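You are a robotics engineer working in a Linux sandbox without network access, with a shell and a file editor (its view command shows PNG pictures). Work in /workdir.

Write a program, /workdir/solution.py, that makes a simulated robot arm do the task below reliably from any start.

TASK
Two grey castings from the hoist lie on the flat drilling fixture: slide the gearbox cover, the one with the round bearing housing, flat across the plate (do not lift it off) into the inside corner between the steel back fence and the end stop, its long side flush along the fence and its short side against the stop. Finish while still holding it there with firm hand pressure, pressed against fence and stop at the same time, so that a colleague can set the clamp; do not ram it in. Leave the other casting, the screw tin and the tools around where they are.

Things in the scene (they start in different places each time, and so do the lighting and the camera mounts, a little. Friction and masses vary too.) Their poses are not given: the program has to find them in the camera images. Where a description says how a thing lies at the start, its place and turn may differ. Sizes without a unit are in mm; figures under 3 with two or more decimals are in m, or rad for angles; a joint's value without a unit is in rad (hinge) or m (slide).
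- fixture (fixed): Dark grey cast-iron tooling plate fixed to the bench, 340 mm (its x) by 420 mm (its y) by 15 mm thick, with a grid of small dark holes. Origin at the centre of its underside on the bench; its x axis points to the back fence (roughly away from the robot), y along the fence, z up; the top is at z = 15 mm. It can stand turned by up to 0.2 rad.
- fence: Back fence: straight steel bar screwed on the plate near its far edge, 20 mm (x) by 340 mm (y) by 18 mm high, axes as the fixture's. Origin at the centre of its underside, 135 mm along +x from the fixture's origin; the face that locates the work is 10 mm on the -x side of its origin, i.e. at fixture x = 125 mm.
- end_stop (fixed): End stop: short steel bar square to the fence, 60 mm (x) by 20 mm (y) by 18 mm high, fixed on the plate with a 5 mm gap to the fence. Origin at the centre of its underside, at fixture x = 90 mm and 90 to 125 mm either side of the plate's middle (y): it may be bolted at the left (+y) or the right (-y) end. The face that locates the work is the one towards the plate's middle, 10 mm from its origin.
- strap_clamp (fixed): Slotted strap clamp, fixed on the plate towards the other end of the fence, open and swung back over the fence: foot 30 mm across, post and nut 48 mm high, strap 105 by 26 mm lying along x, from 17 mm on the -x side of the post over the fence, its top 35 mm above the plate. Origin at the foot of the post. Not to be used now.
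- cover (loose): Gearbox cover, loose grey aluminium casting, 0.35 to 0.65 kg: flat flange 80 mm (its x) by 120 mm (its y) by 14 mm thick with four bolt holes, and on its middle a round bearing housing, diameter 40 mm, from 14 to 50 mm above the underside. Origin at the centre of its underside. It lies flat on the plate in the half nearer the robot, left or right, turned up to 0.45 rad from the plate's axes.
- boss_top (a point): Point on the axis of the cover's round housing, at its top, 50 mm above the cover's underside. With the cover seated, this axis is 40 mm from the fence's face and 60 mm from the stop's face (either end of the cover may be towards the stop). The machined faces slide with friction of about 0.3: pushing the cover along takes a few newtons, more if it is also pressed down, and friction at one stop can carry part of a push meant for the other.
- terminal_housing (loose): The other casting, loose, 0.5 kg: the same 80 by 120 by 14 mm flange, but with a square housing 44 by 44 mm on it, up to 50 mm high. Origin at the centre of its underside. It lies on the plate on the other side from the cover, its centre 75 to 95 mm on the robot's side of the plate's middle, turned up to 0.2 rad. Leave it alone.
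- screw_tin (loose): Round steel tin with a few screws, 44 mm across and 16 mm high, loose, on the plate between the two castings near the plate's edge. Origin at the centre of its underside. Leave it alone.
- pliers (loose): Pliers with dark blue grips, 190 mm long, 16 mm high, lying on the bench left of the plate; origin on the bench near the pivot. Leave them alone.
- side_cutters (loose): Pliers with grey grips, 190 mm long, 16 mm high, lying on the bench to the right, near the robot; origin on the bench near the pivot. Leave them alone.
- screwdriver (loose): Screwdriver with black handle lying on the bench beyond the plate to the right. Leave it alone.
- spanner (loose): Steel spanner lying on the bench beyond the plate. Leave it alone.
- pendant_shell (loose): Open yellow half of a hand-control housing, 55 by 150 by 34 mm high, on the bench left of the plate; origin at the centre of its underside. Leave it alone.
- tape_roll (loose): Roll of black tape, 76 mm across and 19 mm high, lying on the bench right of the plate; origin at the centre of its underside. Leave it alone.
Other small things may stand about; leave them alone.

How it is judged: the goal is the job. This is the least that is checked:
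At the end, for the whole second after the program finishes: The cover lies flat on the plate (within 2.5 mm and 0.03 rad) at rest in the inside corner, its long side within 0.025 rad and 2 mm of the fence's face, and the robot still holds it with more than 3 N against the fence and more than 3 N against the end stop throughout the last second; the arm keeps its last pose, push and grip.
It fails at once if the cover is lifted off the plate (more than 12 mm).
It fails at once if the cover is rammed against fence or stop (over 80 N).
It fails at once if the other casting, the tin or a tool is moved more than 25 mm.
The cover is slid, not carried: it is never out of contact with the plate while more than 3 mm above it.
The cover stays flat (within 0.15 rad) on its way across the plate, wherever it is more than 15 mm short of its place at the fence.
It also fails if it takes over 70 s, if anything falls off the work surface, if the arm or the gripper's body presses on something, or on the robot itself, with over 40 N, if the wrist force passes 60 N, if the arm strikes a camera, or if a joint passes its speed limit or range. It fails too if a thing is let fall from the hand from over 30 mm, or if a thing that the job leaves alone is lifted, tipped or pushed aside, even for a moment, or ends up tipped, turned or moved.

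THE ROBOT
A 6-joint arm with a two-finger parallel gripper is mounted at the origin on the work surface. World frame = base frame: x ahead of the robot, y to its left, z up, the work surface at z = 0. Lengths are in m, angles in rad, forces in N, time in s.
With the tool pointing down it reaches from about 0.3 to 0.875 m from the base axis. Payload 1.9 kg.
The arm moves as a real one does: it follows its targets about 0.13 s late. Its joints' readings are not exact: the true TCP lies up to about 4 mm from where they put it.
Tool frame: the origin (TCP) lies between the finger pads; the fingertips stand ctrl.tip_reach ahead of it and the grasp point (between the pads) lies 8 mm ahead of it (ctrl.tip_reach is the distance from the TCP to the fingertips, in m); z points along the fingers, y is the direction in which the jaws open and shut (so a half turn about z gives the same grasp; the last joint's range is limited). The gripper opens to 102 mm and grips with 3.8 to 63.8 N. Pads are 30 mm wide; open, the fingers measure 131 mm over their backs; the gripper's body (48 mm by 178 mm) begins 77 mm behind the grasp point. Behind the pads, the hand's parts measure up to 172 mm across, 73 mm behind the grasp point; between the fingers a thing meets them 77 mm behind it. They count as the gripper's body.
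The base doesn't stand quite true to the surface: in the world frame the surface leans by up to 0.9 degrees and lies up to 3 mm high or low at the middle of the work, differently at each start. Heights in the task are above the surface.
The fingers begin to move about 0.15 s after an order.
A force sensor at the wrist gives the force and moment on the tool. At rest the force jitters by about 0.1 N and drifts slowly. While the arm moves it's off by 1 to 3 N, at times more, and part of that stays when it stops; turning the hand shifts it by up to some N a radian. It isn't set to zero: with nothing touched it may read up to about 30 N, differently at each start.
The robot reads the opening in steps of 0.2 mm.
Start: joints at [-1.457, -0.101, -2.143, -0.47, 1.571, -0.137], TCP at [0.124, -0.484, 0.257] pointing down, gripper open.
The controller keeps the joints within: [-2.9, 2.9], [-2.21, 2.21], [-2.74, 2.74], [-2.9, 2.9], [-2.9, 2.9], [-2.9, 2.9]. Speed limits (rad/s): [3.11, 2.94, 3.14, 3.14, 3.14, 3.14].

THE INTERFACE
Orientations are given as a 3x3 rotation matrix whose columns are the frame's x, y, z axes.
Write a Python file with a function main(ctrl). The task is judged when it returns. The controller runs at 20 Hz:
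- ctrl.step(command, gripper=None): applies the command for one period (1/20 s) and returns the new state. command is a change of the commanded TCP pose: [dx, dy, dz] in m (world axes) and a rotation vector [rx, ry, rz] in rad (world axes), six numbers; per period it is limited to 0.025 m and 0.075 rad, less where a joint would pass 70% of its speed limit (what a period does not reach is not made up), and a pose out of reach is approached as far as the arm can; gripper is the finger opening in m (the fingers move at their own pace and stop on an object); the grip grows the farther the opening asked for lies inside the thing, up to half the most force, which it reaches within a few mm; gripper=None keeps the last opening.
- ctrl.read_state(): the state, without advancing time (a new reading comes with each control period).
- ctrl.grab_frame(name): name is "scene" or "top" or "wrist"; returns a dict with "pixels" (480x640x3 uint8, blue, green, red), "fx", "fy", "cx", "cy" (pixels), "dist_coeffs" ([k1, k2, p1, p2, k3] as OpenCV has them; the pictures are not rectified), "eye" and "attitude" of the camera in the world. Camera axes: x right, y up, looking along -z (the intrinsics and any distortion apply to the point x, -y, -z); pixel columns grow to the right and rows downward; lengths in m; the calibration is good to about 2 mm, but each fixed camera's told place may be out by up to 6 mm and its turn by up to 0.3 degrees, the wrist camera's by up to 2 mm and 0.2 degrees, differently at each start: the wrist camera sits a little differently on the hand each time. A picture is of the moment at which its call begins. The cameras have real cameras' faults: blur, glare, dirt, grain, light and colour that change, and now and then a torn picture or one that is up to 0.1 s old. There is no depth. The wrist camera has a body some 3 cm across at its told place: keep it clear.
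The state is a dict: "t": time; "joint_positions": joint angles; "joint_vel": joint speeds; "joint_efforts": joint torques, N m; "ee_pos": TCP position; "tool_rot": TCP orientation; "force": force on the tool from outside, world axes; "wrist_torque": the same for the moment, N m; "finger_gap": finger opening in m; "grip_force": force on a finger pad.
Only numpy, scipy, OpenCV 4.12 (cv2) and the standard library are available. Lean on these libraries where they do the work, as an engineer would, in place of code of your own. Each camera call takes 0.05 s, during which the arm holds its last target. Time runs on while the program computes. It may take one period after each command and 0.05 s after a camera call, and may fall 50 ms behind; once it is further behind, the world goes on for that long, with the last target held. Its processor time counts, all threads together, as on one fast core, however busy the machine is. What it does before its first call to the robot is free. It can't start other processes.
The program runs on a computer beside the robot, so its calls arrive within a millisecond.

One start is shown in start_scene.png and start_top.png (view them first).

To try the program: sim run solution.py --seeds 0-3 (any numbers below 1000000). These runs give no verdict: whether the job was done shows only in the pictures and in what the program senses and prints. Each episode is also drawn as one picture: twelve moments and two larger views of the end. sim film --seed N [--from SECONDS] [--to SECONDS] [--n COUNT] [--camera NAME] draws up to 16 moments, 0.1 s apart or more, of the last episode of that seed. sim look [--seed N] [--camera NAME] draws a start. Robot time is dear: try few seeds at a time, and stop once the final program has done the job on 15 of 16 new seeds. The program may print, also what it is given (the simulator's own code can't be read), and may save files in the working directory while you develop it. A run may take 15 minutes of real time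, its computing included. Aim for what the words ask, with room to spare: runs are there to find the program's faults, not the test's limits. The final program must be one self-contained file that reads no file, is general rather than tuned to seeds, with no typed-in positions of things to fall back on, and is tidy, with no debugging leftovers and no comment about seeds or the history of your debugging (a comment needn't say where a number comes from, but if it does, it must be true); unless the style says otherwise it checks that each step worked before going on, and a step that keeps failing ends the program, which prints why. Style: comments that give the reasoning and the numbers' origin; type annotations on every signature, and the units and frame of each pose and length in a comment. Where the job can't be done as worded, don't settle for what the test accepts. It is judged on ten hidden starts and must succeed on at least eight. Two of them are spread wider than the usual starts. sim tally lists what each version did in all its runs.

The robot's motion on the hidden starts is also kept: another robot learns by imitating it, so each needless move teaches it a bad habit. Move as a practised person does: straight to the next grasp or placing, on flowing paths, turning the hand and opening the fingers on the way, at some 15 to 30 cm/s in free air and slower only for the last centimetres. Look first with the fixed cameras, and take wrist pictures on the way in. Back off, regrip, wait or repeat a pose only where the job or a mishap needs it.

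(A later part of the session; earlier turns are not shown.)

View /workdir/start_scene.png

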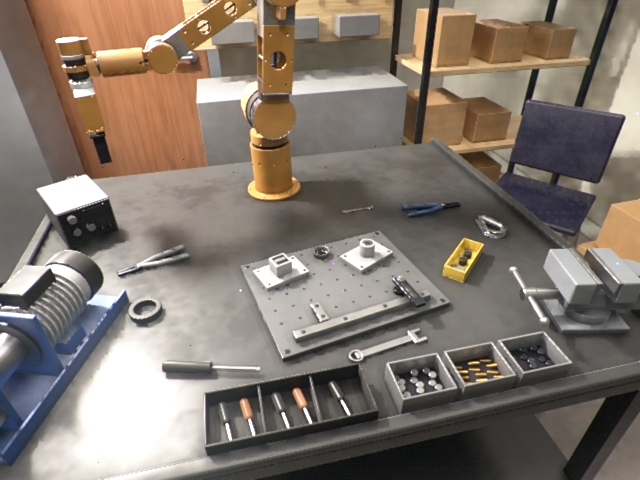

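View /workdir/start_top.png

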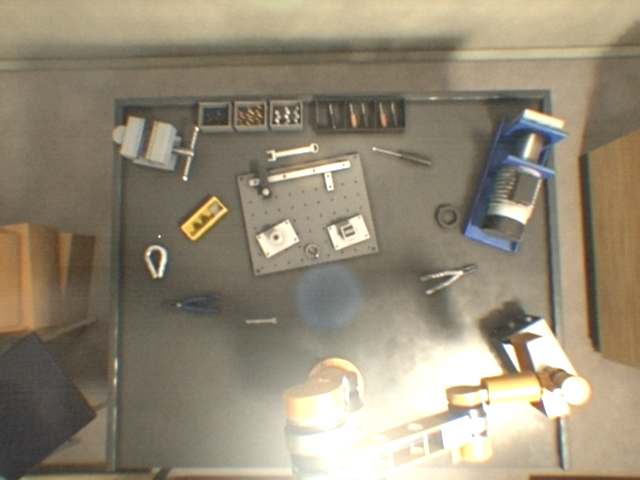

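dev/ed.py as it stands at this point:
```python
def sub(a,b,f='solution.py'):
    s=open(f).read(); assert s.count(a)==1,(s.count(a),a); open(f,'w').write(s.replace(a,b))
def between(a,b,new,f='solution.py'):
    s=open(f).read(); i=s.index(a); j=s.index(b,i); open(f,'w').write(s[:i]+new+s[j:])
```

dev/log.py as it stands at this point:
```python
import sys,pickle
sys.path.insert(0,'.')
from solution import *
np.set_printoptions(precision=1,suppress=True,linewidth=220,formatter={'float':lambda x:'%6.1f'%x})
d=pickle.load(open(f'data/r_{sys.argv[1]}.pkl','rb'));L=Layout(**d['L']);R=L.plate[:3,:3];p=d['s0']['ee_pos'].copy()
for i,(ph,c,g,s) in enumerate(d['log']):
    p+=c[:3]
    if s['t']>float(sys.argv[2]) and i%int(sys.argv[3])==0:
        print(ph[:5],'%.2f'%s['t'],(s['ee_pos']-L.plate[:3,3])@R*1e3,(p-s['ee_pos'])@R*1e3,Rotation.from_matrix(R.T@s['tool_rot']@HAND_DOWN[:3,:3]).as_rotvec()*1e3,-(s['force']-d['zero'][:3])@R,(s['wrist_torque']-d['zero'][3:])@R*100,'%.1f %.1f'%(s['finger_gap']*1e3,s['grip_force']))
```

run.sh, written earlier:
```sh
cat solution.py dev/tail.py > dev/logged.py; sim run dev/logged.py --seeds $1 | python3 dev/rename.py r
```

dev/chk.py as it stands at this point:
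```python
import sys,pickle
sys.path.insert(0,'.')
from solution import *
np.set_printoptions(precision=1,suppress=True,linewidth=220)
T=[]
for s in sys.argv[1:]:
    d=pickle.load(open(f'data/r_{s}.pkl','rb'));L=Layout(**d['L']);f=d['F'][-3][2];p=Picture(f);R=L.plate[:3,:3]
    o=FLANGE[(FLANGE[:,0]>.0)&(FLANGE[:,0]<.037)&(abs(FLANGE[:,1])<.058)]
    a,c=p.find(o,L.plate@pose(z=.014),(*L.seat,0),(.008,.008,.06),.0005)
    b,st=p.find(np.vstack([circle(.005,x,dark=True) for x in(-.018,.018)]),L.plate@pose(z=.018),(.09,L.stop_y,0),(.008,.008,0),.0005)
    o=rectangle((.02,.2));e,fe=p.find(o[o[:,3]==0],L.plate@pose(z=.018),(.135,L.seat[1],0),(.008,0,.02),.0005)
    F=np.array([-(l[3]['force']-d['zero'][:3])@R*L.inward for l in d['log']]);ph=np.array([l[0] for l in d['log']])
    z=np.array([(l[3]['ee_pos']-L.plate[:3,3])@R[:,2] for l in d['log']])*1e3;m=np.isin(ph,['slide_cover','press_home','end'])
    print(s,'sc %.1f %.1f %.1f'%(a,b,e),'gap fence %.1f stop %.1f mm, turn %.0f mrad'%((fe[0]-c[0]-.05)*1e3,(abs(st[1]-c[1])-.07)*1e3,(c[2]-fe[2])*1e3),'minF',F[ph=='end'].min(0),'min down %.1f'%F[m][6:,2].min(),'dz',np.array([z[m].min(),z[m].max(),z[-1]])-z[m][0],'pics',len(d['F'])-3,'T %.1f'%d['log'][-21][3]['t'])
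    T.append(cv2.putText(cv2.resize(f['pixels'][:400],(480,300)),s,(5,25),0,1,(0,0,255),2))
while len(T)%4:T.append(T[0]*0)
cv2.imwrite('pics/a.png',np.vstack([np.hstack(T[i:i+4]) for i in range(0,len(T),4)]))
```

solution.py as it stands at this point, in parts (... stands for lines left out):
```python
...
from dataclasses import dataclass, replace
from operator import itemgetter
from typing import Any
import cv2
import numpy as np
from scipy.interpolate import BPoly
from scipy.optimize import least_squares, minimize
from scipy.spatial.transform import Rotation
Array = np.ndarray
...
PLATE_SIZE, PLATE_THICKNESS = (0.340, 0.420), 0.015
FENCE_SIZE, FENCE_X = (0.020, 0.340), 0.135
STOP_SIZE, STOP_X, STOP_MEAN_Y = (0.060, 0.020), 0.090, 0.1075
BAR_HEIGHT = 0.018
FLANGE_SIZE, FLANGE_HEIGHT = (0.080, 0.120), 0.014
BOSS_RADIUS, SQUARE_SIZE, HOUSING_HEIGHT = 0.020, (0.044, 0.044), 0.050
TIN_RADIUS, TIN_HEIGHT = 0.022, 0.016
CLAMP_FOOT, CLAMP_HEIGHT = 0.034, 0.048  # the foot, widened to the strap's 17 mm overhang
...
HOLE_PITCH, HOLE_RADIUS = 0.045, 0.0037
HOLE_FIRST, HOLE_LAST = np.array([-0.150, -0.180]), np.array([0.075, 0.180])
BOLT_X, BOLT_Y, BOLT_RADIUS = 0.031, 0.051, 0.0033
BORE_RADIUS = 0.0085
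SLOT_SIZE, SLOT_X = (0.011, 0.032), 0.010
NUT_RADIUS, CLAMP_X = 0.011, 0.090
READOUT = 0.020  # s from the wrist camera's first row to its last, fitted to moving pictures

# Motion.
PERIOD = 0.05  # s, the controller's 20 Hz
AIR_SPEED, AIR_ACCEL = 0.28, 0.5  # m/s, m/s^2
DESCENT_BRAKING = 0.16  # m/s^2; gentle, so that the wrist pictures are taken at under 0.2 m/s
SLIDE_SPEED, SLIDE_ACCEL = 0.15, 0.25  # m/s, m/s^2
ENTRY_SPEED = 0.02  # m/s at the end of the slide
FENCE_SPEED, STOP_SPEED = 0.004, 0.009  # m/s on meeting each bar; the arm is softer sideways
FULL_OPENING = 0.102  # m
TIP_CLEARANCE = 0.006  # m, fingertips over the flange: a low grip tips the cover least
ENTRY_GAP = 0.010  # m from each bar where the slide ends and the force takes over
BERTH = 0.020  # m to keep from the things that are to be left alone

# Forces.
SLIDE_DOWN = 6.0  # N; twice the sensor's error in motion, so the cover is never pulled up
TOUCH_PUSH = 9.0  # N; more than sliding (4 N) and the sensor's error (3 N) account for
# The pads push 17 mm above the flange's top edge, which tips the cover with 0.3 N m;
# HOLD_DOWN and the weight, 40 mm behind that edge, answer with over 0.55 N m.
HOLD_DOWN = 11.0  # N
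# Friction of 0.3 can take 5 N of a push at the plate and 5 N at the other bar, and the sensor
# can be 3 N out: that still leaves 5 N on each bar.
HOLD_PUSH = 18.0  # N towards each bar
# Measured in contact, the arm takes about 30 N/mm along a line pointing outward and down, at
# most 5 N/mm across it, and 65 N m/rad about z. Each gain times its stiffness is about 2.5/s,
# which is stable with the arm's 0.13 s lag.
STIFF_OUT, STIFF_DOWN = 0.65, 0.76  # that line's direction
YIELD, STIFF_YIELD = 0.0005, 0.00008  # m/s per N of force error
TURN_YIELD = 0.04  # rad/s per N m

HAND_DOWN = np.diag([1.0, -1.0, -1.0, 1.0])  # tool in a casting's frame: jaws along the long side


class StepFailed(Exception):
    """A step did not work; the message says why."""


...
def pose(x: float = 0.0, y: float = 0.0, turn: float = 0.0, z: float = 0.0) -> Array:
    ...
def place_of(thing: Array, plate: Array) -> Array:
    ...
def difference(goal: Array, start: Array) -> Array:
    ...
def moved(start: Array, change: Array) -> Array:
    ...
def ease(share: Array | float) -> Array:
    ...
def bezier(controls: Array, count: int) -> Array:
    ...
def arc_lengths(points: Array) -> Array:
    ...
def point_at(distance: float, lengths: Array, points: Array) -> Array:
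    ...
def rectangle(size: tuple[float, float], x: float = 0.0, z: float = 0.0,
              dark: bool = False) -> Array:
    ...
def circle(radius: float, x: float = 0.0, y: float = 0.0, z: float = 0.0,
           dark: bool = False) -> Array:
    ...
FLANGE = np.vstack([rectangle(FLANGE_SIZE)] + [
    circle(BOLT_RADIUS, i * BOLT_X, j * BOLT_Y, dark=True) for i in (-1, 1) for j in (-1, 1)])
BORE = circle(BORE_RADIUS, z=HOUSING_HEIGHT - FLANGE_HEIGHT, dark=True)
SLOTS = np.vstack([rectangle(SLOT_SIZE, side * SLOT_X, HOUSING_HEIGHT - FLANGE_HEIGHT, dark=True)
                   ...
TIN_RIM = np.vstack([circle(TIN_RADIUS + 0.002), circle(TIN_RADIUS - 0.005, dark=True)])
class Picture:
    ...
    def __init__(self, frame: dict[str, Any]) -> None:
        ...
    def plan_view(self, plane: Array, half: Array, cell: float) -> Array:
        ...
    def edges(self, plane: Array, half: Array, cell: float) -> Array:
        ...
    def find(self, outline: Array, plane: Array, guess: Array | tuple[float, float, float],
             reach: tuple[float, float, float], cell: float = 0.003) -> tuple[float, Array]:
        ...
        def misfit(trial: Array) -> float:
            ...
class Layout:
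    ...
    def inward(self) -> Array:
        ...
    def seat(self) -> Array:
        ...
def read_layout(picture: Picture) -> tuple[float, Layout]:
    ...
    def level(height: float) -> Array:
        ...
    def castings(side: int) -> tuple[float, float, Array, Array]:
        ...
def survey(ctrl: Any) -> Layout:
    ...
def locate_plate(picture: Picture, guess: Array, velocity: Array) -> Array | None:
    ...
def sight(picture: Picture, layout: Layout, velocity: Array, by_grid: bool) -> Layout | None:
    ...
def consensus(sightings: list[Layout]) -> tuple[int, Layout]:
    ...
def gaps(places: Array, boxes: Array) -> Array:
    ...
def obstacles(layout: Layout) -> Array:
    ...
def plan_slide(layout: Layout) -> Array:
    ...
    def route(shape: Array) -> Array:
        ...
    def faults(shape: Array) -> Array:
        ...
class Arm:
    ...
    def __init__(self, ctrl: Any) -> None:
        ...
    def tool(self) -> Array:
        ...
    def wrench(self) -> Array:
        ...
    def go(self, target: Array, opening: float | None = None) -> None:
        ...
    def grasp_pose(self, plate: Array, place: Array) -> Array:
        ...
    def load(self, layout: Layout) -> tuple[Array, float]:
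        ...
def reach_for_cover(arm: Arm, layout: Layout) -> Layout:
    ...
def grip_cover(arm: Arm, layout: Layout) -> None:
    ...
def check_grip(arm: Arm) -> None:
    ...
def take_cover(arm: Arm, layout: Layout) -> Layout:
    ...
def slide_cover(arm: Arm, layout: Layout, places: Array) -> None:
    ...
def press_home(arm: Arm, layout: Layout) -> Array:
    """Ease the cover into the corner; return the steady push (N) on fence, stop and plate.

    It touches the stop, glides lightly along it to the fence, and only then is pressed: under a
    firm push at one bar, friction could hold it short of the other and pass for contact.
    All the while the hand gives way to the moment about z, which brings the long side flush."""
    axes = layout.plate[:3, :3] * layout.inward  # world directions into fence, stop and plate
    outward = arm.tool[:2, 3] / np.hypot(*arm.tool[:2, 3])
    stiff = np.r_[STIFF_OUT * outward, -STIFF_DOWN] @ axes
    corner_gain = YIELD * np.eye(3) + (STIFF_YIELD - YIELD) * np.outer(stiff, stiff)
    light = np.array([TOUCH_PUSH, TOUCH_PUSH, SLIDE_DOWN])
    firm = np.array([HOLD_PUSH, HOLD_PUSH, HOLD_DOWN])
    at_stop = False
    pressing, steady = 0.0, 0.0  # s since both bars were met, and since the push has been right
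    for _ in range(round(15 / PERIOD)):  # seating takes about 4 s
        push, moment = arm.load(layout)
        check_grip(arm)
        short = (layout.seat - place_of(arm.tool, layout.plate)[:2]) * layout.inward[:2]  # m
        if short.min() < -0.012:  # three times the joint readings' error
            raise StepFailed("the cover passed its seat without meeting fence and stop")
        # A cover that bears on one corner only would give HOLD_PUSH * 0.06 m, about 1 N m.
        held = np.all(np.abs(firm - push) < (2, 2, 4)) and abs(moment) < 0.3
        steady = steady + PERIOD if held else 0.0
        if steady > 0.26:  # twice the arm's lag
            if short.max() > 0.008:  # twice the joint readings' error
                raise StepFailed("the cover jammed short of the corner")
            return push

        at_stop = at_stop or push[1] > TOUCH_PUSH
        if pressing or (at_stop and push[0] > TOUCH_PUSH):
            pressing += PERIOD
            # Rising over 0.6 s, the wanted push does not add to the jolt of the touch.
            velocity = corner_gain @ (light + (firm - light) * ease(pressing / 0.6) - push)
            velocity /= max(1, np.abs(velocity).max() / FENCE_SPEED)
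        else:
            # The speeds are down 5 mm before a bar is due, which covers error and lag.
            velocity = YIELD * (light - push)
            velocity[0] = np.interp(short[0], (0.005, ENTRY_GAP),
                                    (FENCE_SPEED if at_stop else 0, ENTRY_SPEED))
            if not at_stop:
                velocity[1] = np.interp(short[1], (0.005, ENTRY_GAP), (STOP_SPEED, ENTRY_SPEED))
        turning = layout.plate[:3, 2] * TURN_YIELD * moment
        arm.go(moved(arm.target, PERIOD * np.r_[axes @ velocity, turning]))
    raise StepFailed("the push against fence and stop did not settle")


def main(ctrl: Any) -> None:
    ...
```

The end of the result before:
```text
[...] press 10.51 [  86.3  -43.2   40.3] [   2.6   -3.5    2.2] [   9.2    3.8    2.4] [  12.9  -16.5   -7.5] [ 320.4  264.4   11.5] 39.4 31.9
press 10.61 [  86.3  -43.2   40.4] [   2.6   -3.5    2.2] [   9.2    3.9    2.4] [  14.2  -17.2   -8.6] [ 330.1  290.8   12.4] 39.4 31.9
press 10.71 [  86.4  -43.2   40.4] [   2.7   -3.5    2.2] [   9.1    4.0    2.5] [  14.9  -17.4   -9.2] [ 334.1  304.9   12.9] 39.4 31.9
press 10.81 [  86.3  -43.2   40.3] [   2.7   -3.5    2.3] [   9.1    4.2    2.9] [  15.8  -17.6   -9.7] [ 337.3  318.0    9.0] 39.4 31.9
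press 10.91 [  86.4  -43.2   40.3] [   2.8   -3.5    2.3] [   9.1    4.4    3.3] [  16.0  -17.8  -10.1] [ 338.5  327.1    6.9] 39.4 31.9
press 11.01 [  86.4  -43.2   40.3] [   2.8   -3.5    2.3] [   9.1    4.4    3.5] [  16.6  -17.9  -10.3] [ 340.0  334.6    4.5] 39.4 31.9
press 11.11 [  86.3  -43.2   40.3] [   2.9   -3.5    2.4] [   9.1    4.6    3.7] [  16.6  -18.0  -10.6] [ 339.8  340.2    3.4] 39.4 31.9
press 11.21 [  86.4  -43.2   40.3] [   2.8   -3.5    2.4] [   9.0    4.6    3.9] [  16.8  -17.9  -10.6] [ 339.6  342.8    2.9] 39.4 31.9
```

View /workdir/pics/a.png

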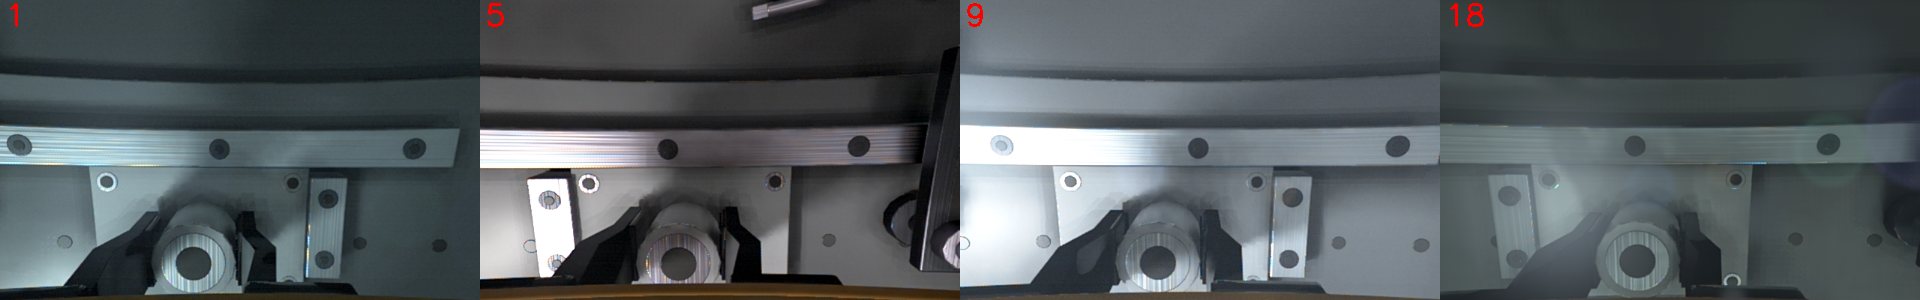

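```bash
cd /workdir; cat > dev/e6.py <<'E'
from ed import *
sub('''    pressing, steady = 0.0, 0.0  # s since both bars were met, and since the push has been right
''','''    firmness = 0.0  # from 0 for the light push to 1 for the firm one
    steady = 0.0  # s for which the push has been right
''')
between('        if pressing or','    raise StepFailed("the push against','''        if at_stop:
            # The other two pushes follow, 0.2 s behind, as the fence is felt to push back.
            felt = np.interp(push[0], (TOUCH_PUSH, HOLD_PUSH - 2), (0, 1))
            firmness += (felt - firmness) * PERIOD / 0.2
            lacking = light + (firm - light) * (1, firmness, firmness) - push
            velocity = corner_gain @ lacking
            # That gain raises the hand as it advances; allow it only with down force to spare.
            velocity[2] = max(velocity[2], YIELD * min(lacking[2] - 1, 0))
            velocity /= max(1, np.abs(velocity).max() / FENCE_SPEED)
        else:
            # Slow down some mm before a bar is due, which covers the error and the lag.
            velocity = np.array([np.interp(short[0], (0.004, ENTRY_GAP), (0, ENTRY_SPEED)),
                                 np.interp(short[1], (0.005, ENTRY_GAP), (STOP_SPEED, ENTRY_SPEED)),
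                                 YIELD * (SLIDE_DOWN - push[2])])
        # The push bends the wrist by about 0.01 rad, which would tip the cover: level the hand.
        normal = layout.plate[:3, 2]
        turning = TURN_YIELD * moment * normal + LEVELLING * np.cross(normal, arm.tool[:3, 2])
        arm.go(moved(arm.target, PERIOD * np.r_[axes @ velocity, turning]))
''')
sub('# rad/s per N m\n','# rad/s per N m\nLEVELLING = 1.5  # rad/s per rad that the hand leans\n')
sub('HOLD_DOWN = 11.0','HOLD_DOWN = 12.0')
sub('0.004, 0.009','0.004, 0.008')
sub("'dz',np.array([z[m].min(),z[m].max(),z[-1]])-z[m][0]","'dz slide %.1f press %.1f'%(z[ph=='press_home'][0]-z[m][0],z[-1]-z[ph=='press_home'][0]),'drag %.1f'%np.median(np.hypot(*F[ph=='slide_cover'][:,:2].T)),'seat %.1fs'%((ph=='press_home').sum()/20)",'dev/chk.py')
E
python3 dev/e6.py; sh dev/run.sh 1,5,18 | grep -v DBG; python3 dev/chk.py 1 5 18; python3 dev/log.py 1 6.3 2 | grep -v ^end; python3 dev/log.py 18 6.0 2 | grep ^press
```

```text
seed 1: ran (13.16 s, 0.16 s of it while the program computed)
  peaks (forces smoothed over 0.04 s; joint_speed as a share of its limit): {'wrist_N': 33.66, 'joint_speed': 0.31}
  printed:
    Holding the cover: 18 N towards the fence, 17 N towards the stop, 13 N down.
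    T 10.7083
    after 1s [17.6 16.8 12.1] -0.014 seat [ 85.  -39.4] tool [ 86.4 -43.    4.7]
seed 5: ran (12.86 s, 0.16 s of it while the program computed)
  peaks (forces smoothed over 0.04 s; joint_speed as a share of its limit): {'wrist_N': 26.97, 'joint_speed': 0.47}
  printed:
    Holding the cover: 17 N towards the fence, 17 N towards the stop, 12 N down.
    T 10.4083
    after 1s [17.3 16.6 12. ] 0.077 seat [85.  41.5] tool [86.1 40.3 -2.8]
seed 18: ran (13.21 s, 0.81 s of it while the program computed)
  peaks (forces smoothed over 0.04 s; joint_speed as a share of its limit): {'wrist_N': 32.77, 'joint_speed': 0.24}
  printed:
    Holding the cover: 19 N towards the fence, 18 N towards the stop, 15 N down.
    T 10.7583
    after 1s [20.3 18.2 14.8] 0.035 seat [85. 45.] tool [84.2 46.6 -0.4]
seed 1 drawn, picture: /workdir/pics/film_37_1.png
seed 5 drawn, picture: /workdir/pics/film_37_5.png
seed 18 drawn, picture: /workdir/pics/film_37_18.png
3 run
1 sc 1.3 0.9 1.0 gap fence 0.6 stop 0.5 mm, turn -2 mrad minF [17.5 16.7 11.9] min down 1.1 dz slide -0.4 press 0.0 drag 3.5 seat 5.5s pics 4 T 10.7
5 sc 1.0 0.7 0.9 gap fence 1.1 stop 0.4 mm, turn -2 mrad minF [17.1 16.5 11.7] min down 4.9 dz slide 1.1 press 0.1 drag 3.1 seat 4.8s pics 4 T 10.4
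18 sc 1.0 0.8 1.0 gap fence 0.3 stop 1.4 mm, turn -0 mrad minF [19.8 17.8 14.7] min down 4.8 dz slide 0.7 press 0.1 drag 2.8 seat 4.2s pics 8 T 10.8
press 6.31 [  81.8  -39.6   39.9] [  -1.0   -1.5   -1.7] [   0.3   -1.5    0.3] [  -0.0   -3.3   -5.6] [  26.0    4.4   -0.5] 39.4 31.9
press 6.41 [  81.9  -40.4   39.9] [  -1.0   -1.5   -1.7] [   0.3   -1.4    0.3] [   0.1   -3.5   -5.9] [  25.6    3.7   -0.1] 39.4 31.9
press 6.51 [  81.9  -41.2   39.9] [  -1.1   -1.5   -1.7] [   0.4   -1.3    0.3] [  -0.3   -3.2   -5.8] [  25.1    3.8    0.4] 39.4 31.9
press 6.61 [  81.9  -42.0   39.8] [  -1.1   -1.6   -1.7] [   0.4   -1.2    0.3] [  -0.2   -3.5   -5.6] [  25.5    2.8    0.1] 39.4 31.9
press 6.71 [  82.0  -42.7   39.9] [  -1.1   -1.6   -1.8] [   0.5   -1.1    0.3] [   0.2   -3.2   -6.3] [  25.2    3.6    0.0] 39.4 31.9
press 6.81 [  82.0  -42.8   39.8] [  -0.9   -1.9   -1.6] [   1.8   -1.2    0.8] [   5.6  -11.3  -14.4] [ 165.6  122.8   -3.4] 39.4 31.9
press 6.91 [  82.0  -42.9   39.8] [  -0.6   -1.8   -1.2] [   2.2   -0.7    1.1] [   9.8  -13.4  -19.0] [ 206.3  203.0   -3.7] 39.4 31.9
press 7.01 [  82.1  -42.9   39.8] [  -0.3   -1.6   -0.9] [   2.6   -0.0    1.2] [  10.7  -14.0  -19.8] [ 234.6  221.4    7.1] 39.4 31.9
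press 7.11 [  82.2  -42.9   39.8] [   0.0   -1.5   -0.5] [   3.0    0.6    1.2] [  11.2  -15.7  -20.6] [ 258.1  234.2    7.2] 39.4 31.9
press 7.21 [  82.3  -42.9   39.8] [   0.3   -1.4   -0.2] [   3.1    1.3    1.1] [   9.1  -12.6  -15.6] [ 201.8  187.5    6.1] 39.4 31.9
press 7.31 [  82.5  -42.8   39.8] [   0.6   -1.3    0.1] [   2.8    2.1    1.0] [   8.5  -11.8  -13.8] [ 186.0  174.9    3.0] 39.4 31.9
press 7.41 [  82.5  -42.8   39.8] [   0.9   -1.2    0.5] [   2.4    2.9    0.9] [   7.6  -10.3  -11.2] [ 166.0  155.5   -0.2] 39.4 31.9
press 7.51 [  82.7  -42.8   39.8] [   1.1   -1.2    0.6] [   2.1    3.4    0.8] [   6.8   -9.1   -8.4] [ 145.9  134.1   -0.4] 39.4 31.9
press 7.61 [  82.8  -42.8   39.8] [   1.4   -1.2    0.8] [   1.9    3.8    0.5] [   5.6   -8.1   -5.3] [ 130.0  112.2   -2.5] 39.4 31.9
press 7.71 [  83.0  -42.8   40.0] [   1.6   -1.1    0.6] [   1.7    3.8    0.2] [   3.9   -6.5   -1.6] [ 113.7   82.3   -1.0] 39.4 31.9
press 7.81 [  83.2  -42.8   39.9] [   1.7   -1.2    0.7] [   1.6    3.6    0.1] [   4.3   -7.0   -2.3] [ 121.9   88.1   -1.0] 39.4 31.9
press 7.91 [  83.6  -42.8   39.9] [   1.8   -1.2    0.7] [   1.5    3.5    0.0] [   4.6   -6.9   -3.3] [ 119.5   95.9   -2.4] 39.4 31.9
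press 8.01 [  83.9  -42.8   39.9] [   1.8   -1.2    0.7] [   1.4    3.3   -0.0] [   5.0   -7.3   -4.2] [ 119.8  101.8   -3.5] 39.4 31.9
press 8.11 [  84.2  -42.8   39.9] [   1.9   -1.2    0.7] [   1.3    3.0   -0.1] [   5.1   -7.3   -4.6] [ 121.8  106.8   -4.7] 39.4 31.9
press 8.21 [  84.6  -42.8   39.8] [   1.9   -1.3    0.8] [   1.1    2.6   -0.3] [   5.1   -7.6   -4.2] [ 124.5  105.6   -3.8] 39.4 31.9
press 8.31 [  85.0  -42.8   39.9] [   1.9   -1.2    0.7] [   0.9    2.1   -0.4] [   5.2   -7.6   -4.6] [ 125.0  105.2   -3.3] 39.4 31.9
press 8.41 [  85.3  -42.7   39.8] [   1.9   -1.3    0.8] [   0.8    1.9   -0.6] [   5.1   -7.4   -4.5] [ 126.1  105.1   -3.2] 39.4 31.9
press 8.51 [  85.7  -42.7   39.8] [   1.9   -1.3    0.8] [   0.6    1.5   -0.7] [   5.1   -7.3   -4.5] [ 127.8  106.7   -3.2] 39.4 31.9
press 8.61 [  86.1  -42.8   39.8] [   2.0   -1.2    0.8] [   0.3    1.3   -0.6] [   8.4   -8.2   -7.2] [ 141.8  171.2    8.1] 39.4 31.9
press 8.71 [  86.2  -42.8   39.8] [   2.2   -1.2    1.0] [  -0.2    1.6   -0.3] [  13.1   -9.0  -11.0] [ 168.1  267.1   21.8] 39.4 31.9
press 8.81 [  86.2  -42.8   39.8] [   2.3   -1.3    1.2] [  -0.5    1.7   -0.1] [  14.9   -9.5  -10.8] [ 175.9  304.0   27.7] 39.4 31.9
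press 8.91 [  86.3  -42.9   39.8] [   2.4   -1.5    1.3] [  -0.5    1.7    0.4] [  15.4   -9.4  -10.1] [ 177.2  308.7   26.5] 39.4 31.9
press 9.01 [  86.3  -42.9   39.8] [   2.4   -1.7    1.3] [  -0.4    1.9    1.6] [  15.3   -9.4   -9.4] [ 176.3  307.1   22.9] 39.4 31.9
press 9.11 [  86.4  -42.9   39.8] [   2.4   -2.0    1.3] [  -0.3    1.9    2.8] [  17.2  -10.2  -11.9] [ 196.7  348.1   14.3] 39.4 31.9
press 9.21 [  86.4  -42.9   39.8] [   2.4   -2.3    1.4] [  -0.5    1.9    3.9] [  18.4  -11.0  -13.2] [ 209.5  372.0    5.0] 39.4 31.9
press 9.31 [  86.4  -42.9   39.8] [   2.4   -2.7    1.5] [  -0.4    2.0    4.7] [  18.6  -11.4  -13.0] [ 214.6  377.9   -2.7] 39.4 31.9
press 9.41 [  86.4  -42.9   39.8] [   2.3   -2.9    1.5] [   0.1    1.7    5.1] [  19.6  -13.1  -14.2] [ 241.7  397.1   -5.7] 39.4 31.9
press 9.51 [  86.4  -42.9   39.8] [   2.3   -3.2    1.6] [   0.8    1.5    5.3] [  20.8  -14.7  -15.3] [ 270.0  420.1   -7.4] 39.4 31.9
press 9.61 [  86.4  -43.0   39.8] [   2.2   -3.3    1.6] [   1.2    1.2    5.2] [  21.4  -16.0  -16.2] [ 289.9  434.6   -7.1] 39.4 31.9
press 9.71 [  86.4  -43.0   39.8] [   2.2   -3.4    1.7] [   1.5    1.1    5.3] [  21.8  -16.8  -16.7] [ 304.0  444.0   -4.8] 39.4 31.9
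press 9.81 [  86.4  -42.9   39.8] [   2.2   -3.6    1.8] [   1.7    1.1    5.2] [  22.0  -17.3  -17.0] [ 313.8  447.3   -5.5] 39.4 31.9
press 9.91 [  86.4  -42.9   39.8] [   2.1   -3.6    1.8] [   1.8    1.0    5.2] [  22.1  -17.6  -17.1] [ 321.3  449.8   -3.7] 39.4 31.9
press 10.01 [  86.4  -43.0   39.8] [   2.1   -3.7    1.9] [   1.7    1.0    5.1] [  22.1  -18.0  -17.1] [ 326.4  449.1   -4.4] 39.4 31.9
press 10.11 [  86.4  -43.0   39.8] [   2.1   -3.7    2.0] [   1.7    1.0    5.1] [  22.3  -18.3  -17.4] [ 330.6  448.0   -4.7] 39.4 31.9
press 10.21 [  86.4  -43.0   39.8] [   2.0   -3.8    2.0] [   1.7    1.0    5.1] [  22.1  -18.4  -17.3] [ 331.6  447.3   -3.9] 39.4 31.9
press 10.31 [  86.4  -43.0   39.8] [   2.0   -3.8    2.0] [   1.8    1.0    5.1] [  22.1  -18.4  -17.2] [ 333.7  446.8   -4.0] 39.4 31.9
press 10.41 [  86.4  -43.0   39.8] [   2.0   -3.9    2.1] [   1.7    0.9    5.1] [  20.6  -17.9  -16.1] [ 324.0  418.1   -4.8] 39.4 31.9
press 10.51 [  86.3  -43.0   39.7] [   2.0   -3.9    2.2] [   1.7    0.8    5.1] [  19.4  -17.5  -14.8] [ 316.6  396.6   -4.0] 39.4 31.9
press 10.61 [  86.4  -43.0   39.8] [   2.0   -3.9    2.2] [   1.6    0.6    5.0] [  18.7  -17.3  -13.7] [ 311.5  382.5   -2.3] 39.4 31.9
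press 10.71 [  86.4  -43.0   39.8] [   2.0   -4.0    2.2] [   1.5    0.5    4.8] [  18.1  -17.0  -12.8] [ 308.6  370.5   -2.2] 39.4 31.9
press 6.56 [  74.2   33.1   40.2] [   1.8    2.9   -1.5] [   1.0   -5.8   -0.4] [   1.9    1.4   -8.4] [ -56.6   48.8    1.3] 39.4 31.9
press 6.66 [  77.2   35.4   40.3] [   0.7    2.6   -1.5] [   0.8   -5.0   -0.6] [   1.8    1.6   -7.8] [ -56.4   43.8    2.0] 39.4 31.9
press 6.76 [  79.0   37.3   40.3] [  -0.1    2.5   -1.4] [   0.4   -3.9   -0.8] [   1.7    1.6   -6.0] [ -53.1   32.9    1.1] 39.4 31.9
press 6.86 [  80.3   39.0   40.3] [  -0.8    2.1   -1.4] [   0.1   -2.9   -0.7] [   1.2    1.7   -5.3] [ -52.7   24.8    1.6] 39.4 31.9
press 6.96 [  81.0   40.4   40.3] [  -1.3    1.7   -1.5] [  -0.0   -2.4   -0.7] [   1.2    1.9   -5.2] [ -52.3   17.8    1.4] 39.4 31.9
press 7.06 [  81.3   41.4   40.3] [  -1.6    1.5   -1.5] [  -0.1   -2.0   -0.7] [   0.6    1.9   -5.0] [ -52.4    9.4    1.1] 39.4 31.9
press 7.16 [  81.4   42.2   40.3] [  -1.7    1.5   -1.6] [  -0.2   -1.8   -0.7] [   0.5    1.7   -5.5] [ -52.6    3.5    1.7] 39.4 31.9
press 7.26 [  81.4   42.9   40.3] [  -1.7    1.5   -1.6] [  -0.3   -1.5   -0.8] [   0.4    2.2   -5.5] [ -52.5    1.8    2.0] 39.4 31.9
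press 7.36 [  81.4   43.7   40.3] [  -1.7    1.5   -1.6] [  -0.3   -1.4   -0.7] [   0.0    1.9   -5.4] [ -51.8    2.5    1.9] 39.4 31.9
press 7.46 [  81.5   44.5   40.4] [  -1.8    1.6   -1.7] [  -0.4   -1.4   -0.6] [   0.2    2.0   -5.8] [ -52.5    1.6    2.3] 39.4 31.9
press 7.56 [  81.5   45.3   40.3] [  -1.8    1.6   -1.6] [  -0.4   -1.2   -0.5] [   0.1    2.2   -5.4] [ -53.6    1.1    2.0] 39.4 31.9
press 7.66 [  81.5   46.1   40.3] [  -1.9    1.6   -1.7] [  -0.5   -1.1   -0.4] [   0.0    2.1   -5.7] [ -53.3    1.1    2.2] 39.4 31.9
press 7.76 [  81.6   46.5   40.3] [  -1.9    1.9   -1.6] [  -1.4   -1.0   -0.3] [   4.2    7.5  -10.9] [-147.5   83.6    6.2] 39.4 31.9
press 7.86 [  81.7   46.6   40.3] [  -1.8    2.3   -1.4] [  -2.7   -0.9   -0.7] [   6.5   11.1  -13.1] [-207.0  129.2   11.2] 39.4 31.9
press 7.96 [  81.7   46.6   40.3] [  -1.4    2.2   -1.1] [  -3.3   -0.3   -0.9] [   6.8   12.2  -12.5] [-224.7  134.2   12.4] 39.4 31.9
press 8.06 [  81.8   46.6   40.3] [  -1.1    2.0   -0.9] [  -3.5    0.4   -0.9] [   6.9   13.1  -11.9] [-237.4  134.8   12.6] 39.4 31.9
press 8.16 [  81.9   46.6   40.3] [  -0.8    1.8   -0.7] [  -3.8    0.8   -0.1] [   7.0   13.5  -11.2] [-249.3  133.7    5.3] 39.4 31.9
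press 8.26 [  82.0   46.6   40.3] [  -0.5    1.7   -0.4] [  -3.7    1.3    0.6] [   6.4   12.3   -9.4] [-223.6  121.4    0.6] 39.4 31.9
press 8.36 [  82.1   46.6   40.3] [  -0.2    1.5   -0.2] [  -3.1    1.8    0.9] [   5.8   11.2   -7.9] [-209.3  111.0   -2.0] 39.4 31.9
press 8.46 [  82.4   46.6   40.3] [  -0.1    1.4   -0.2] [  -2.3    2.1    1.2] [   5.2   10.2   -6.6] [-193.7   97.4   -3.3] 39.4 31.9
press 8.56 [  82.7   46.6   40.4] [   0.0    1.3   -0.1] [  -1.7    2.1    1.2] [   4.6    9.2   -5.8] [-183.6   88.9   -4.6] 39.4 31.9
press 8.66 [  83.0   46.5   40.3] [   0.1    1.2   -0.1] [  -1.2    2.0    1.2] [   4.6    8.6   -5.6] [-177.1   83.7   -5.5] 39.4 31.9
press 8.76 [  83.3   46.6   40.4] [   0.2    1.1   -0.1] [  -0.8    1.8    1.1] [   4.3    8.0   -5.3] [-172.8   81.7   -4.4] 39.4 31.9
press 8.86 [  83.7   46.6   40.4] [   0.2    1.1   -0.1] [  -0.6    1.5    1.0] [   4.0    7.9   -5.0] [-169.9   80.6   -4.2] 39.4 31.9
press 8.96 [  84.1   46.6   40.4] [   0.2    1.1   -0.1] [  -0.4    1.2    0.9] [   4.0    7.8   -4.8] [-169.0   80.4   -3.3] 39.4 31.9
press 9.06 [  84.2   46.6   40.3] [   0.5    1.0    0.1] [  -0.4    1.6    0.8] [  12.9   10.8  -13.3] [-225.1  257.7   -5.7] 39.4 31.9
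press 9.16 [  84.2   46.6   40.3] [   0.7    1.1    0.3] [  -0.4    2.0    0.8] [  16.0   11.7  -15.8] [-244.6  321.6   -5.2] 39.4 31.9
press 9.26 [  84.3   46.6   40.3] [   0.9    1.2    0.6] [  -0.6    2.4    0.8] [  18.5   12.5  -17.8] [-263.4  372.7   -5.7] 39.4 31.9
press 9.36 [  84.2   46.6   40.3] [   1.0    1.4    0.8] [  -0.7    2.8    0.9] [  20.4   13.3  -19.1] [-274.9  406.0   -6.3] 39.4 31.9
press 9.46 [  84.3   46.6   40.3] [   1.0    1.7    1.0] [  -0.7    2.9    0.8] [  21.5   13.7  -19.7] [-282.9  426.1   -6.7] 39.4 31.9
press 9.56 [  84.2   46.6   40.3] [   1.0    1.9    1.2] [  -0.7    2.9    0.3] [  21.7   13.9  -19.9] [-286.8  435.4   -0.8] 39.4 31.9
press 9.66 [  84.3   46.6   40.3] [   1.0    2.2    1.3] [  -0.7    2.9   -0.1] [  21.8   13.9  -19.9] [-288.1  437.2    3.7] 39.4 31.9
press 9.76 [  84.3   46.6   40.3] [   1.0    2.5    1.5] [  -0.7    2.9   -0.5] [  22.1   14.0  -19.8] [-289.2  438.5    6.4] 39.4 31.9
press 9.86 [  84.2   46.6   40.3] [   1.0    2.7    1.7] [  -0.8    3.0   -0.6] [  21.9   14.6  -19.6] [-300.1  433.2    8.2] 39.4 31.9
press 9.96 [  84.3   46.6   40.3] [   0.9    2.9    1.8] [  -1.0    2.8   -0.7] [  20.9   15.4  -19.1] [-314.7  415.7    8.0] 39.4 31.9
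press 10.06 [  84.3   46.6   40.3] [   1.0    3.1    1.9] [  -1.4    2.6   -0.6] [  20.1   15.9  -18.3] [-320.4  399.9    7.8] 39.4 31.9
press 10.16 [  84.2   46.6   40.3] [   1.0    3.3    2.0] [  -1.6    2.6   -0.5] [  18.8   15.9  -16.5] [-318.2  373.2    6.8] 39.4 31.9
press 10.26 [  84.2   46.6   40.3] [   1.1    3.5    2.2] [  -1.8    2.6   -0.5] [  18.2   16.0  -16.3] [-321.2  363.3    6.1] 39.4 31.9
press 10.36 [  84.2   46.6   40.3] [   1.2    3.6    2.3] [  -1.9    2.5   -0.4] [  18.0   16.3  -16.0] [-324.4  356.2    5.7] 39.4 31.9
press 10.46 [  84.2   46.6   40.3] [   1.2    3.7    2.4] [  -1.9    2.5   -0.4] [  17.7   16.6  -16.0] [-328.3  351.8    4.7] 39.4 31.9
press 10.56 [  84.2   46.6   40.3] [   1.3    3.8    2.5] [  -1.9    2.5   -0.4] [  18.2   16.8  -15.8] [-338.3  362.6    4.4] 39.4 31.9
press 10.66 [  84.2   46.6   40.3] [   1.3    3.8    2.6] [  -1.9    2.4   -0.4] [  18.7   17.3  -15.5] [-347.0  374.6    4.8] 39.4 31.9
press 10.76 [  84.2   46.6   40.3] [   1.4    3.9    2.7] [  -1.9    2.4   -0.4] [  19.4   17.9  -15.2] [-355.0  387.8    4.2] 39.4 31.9
```

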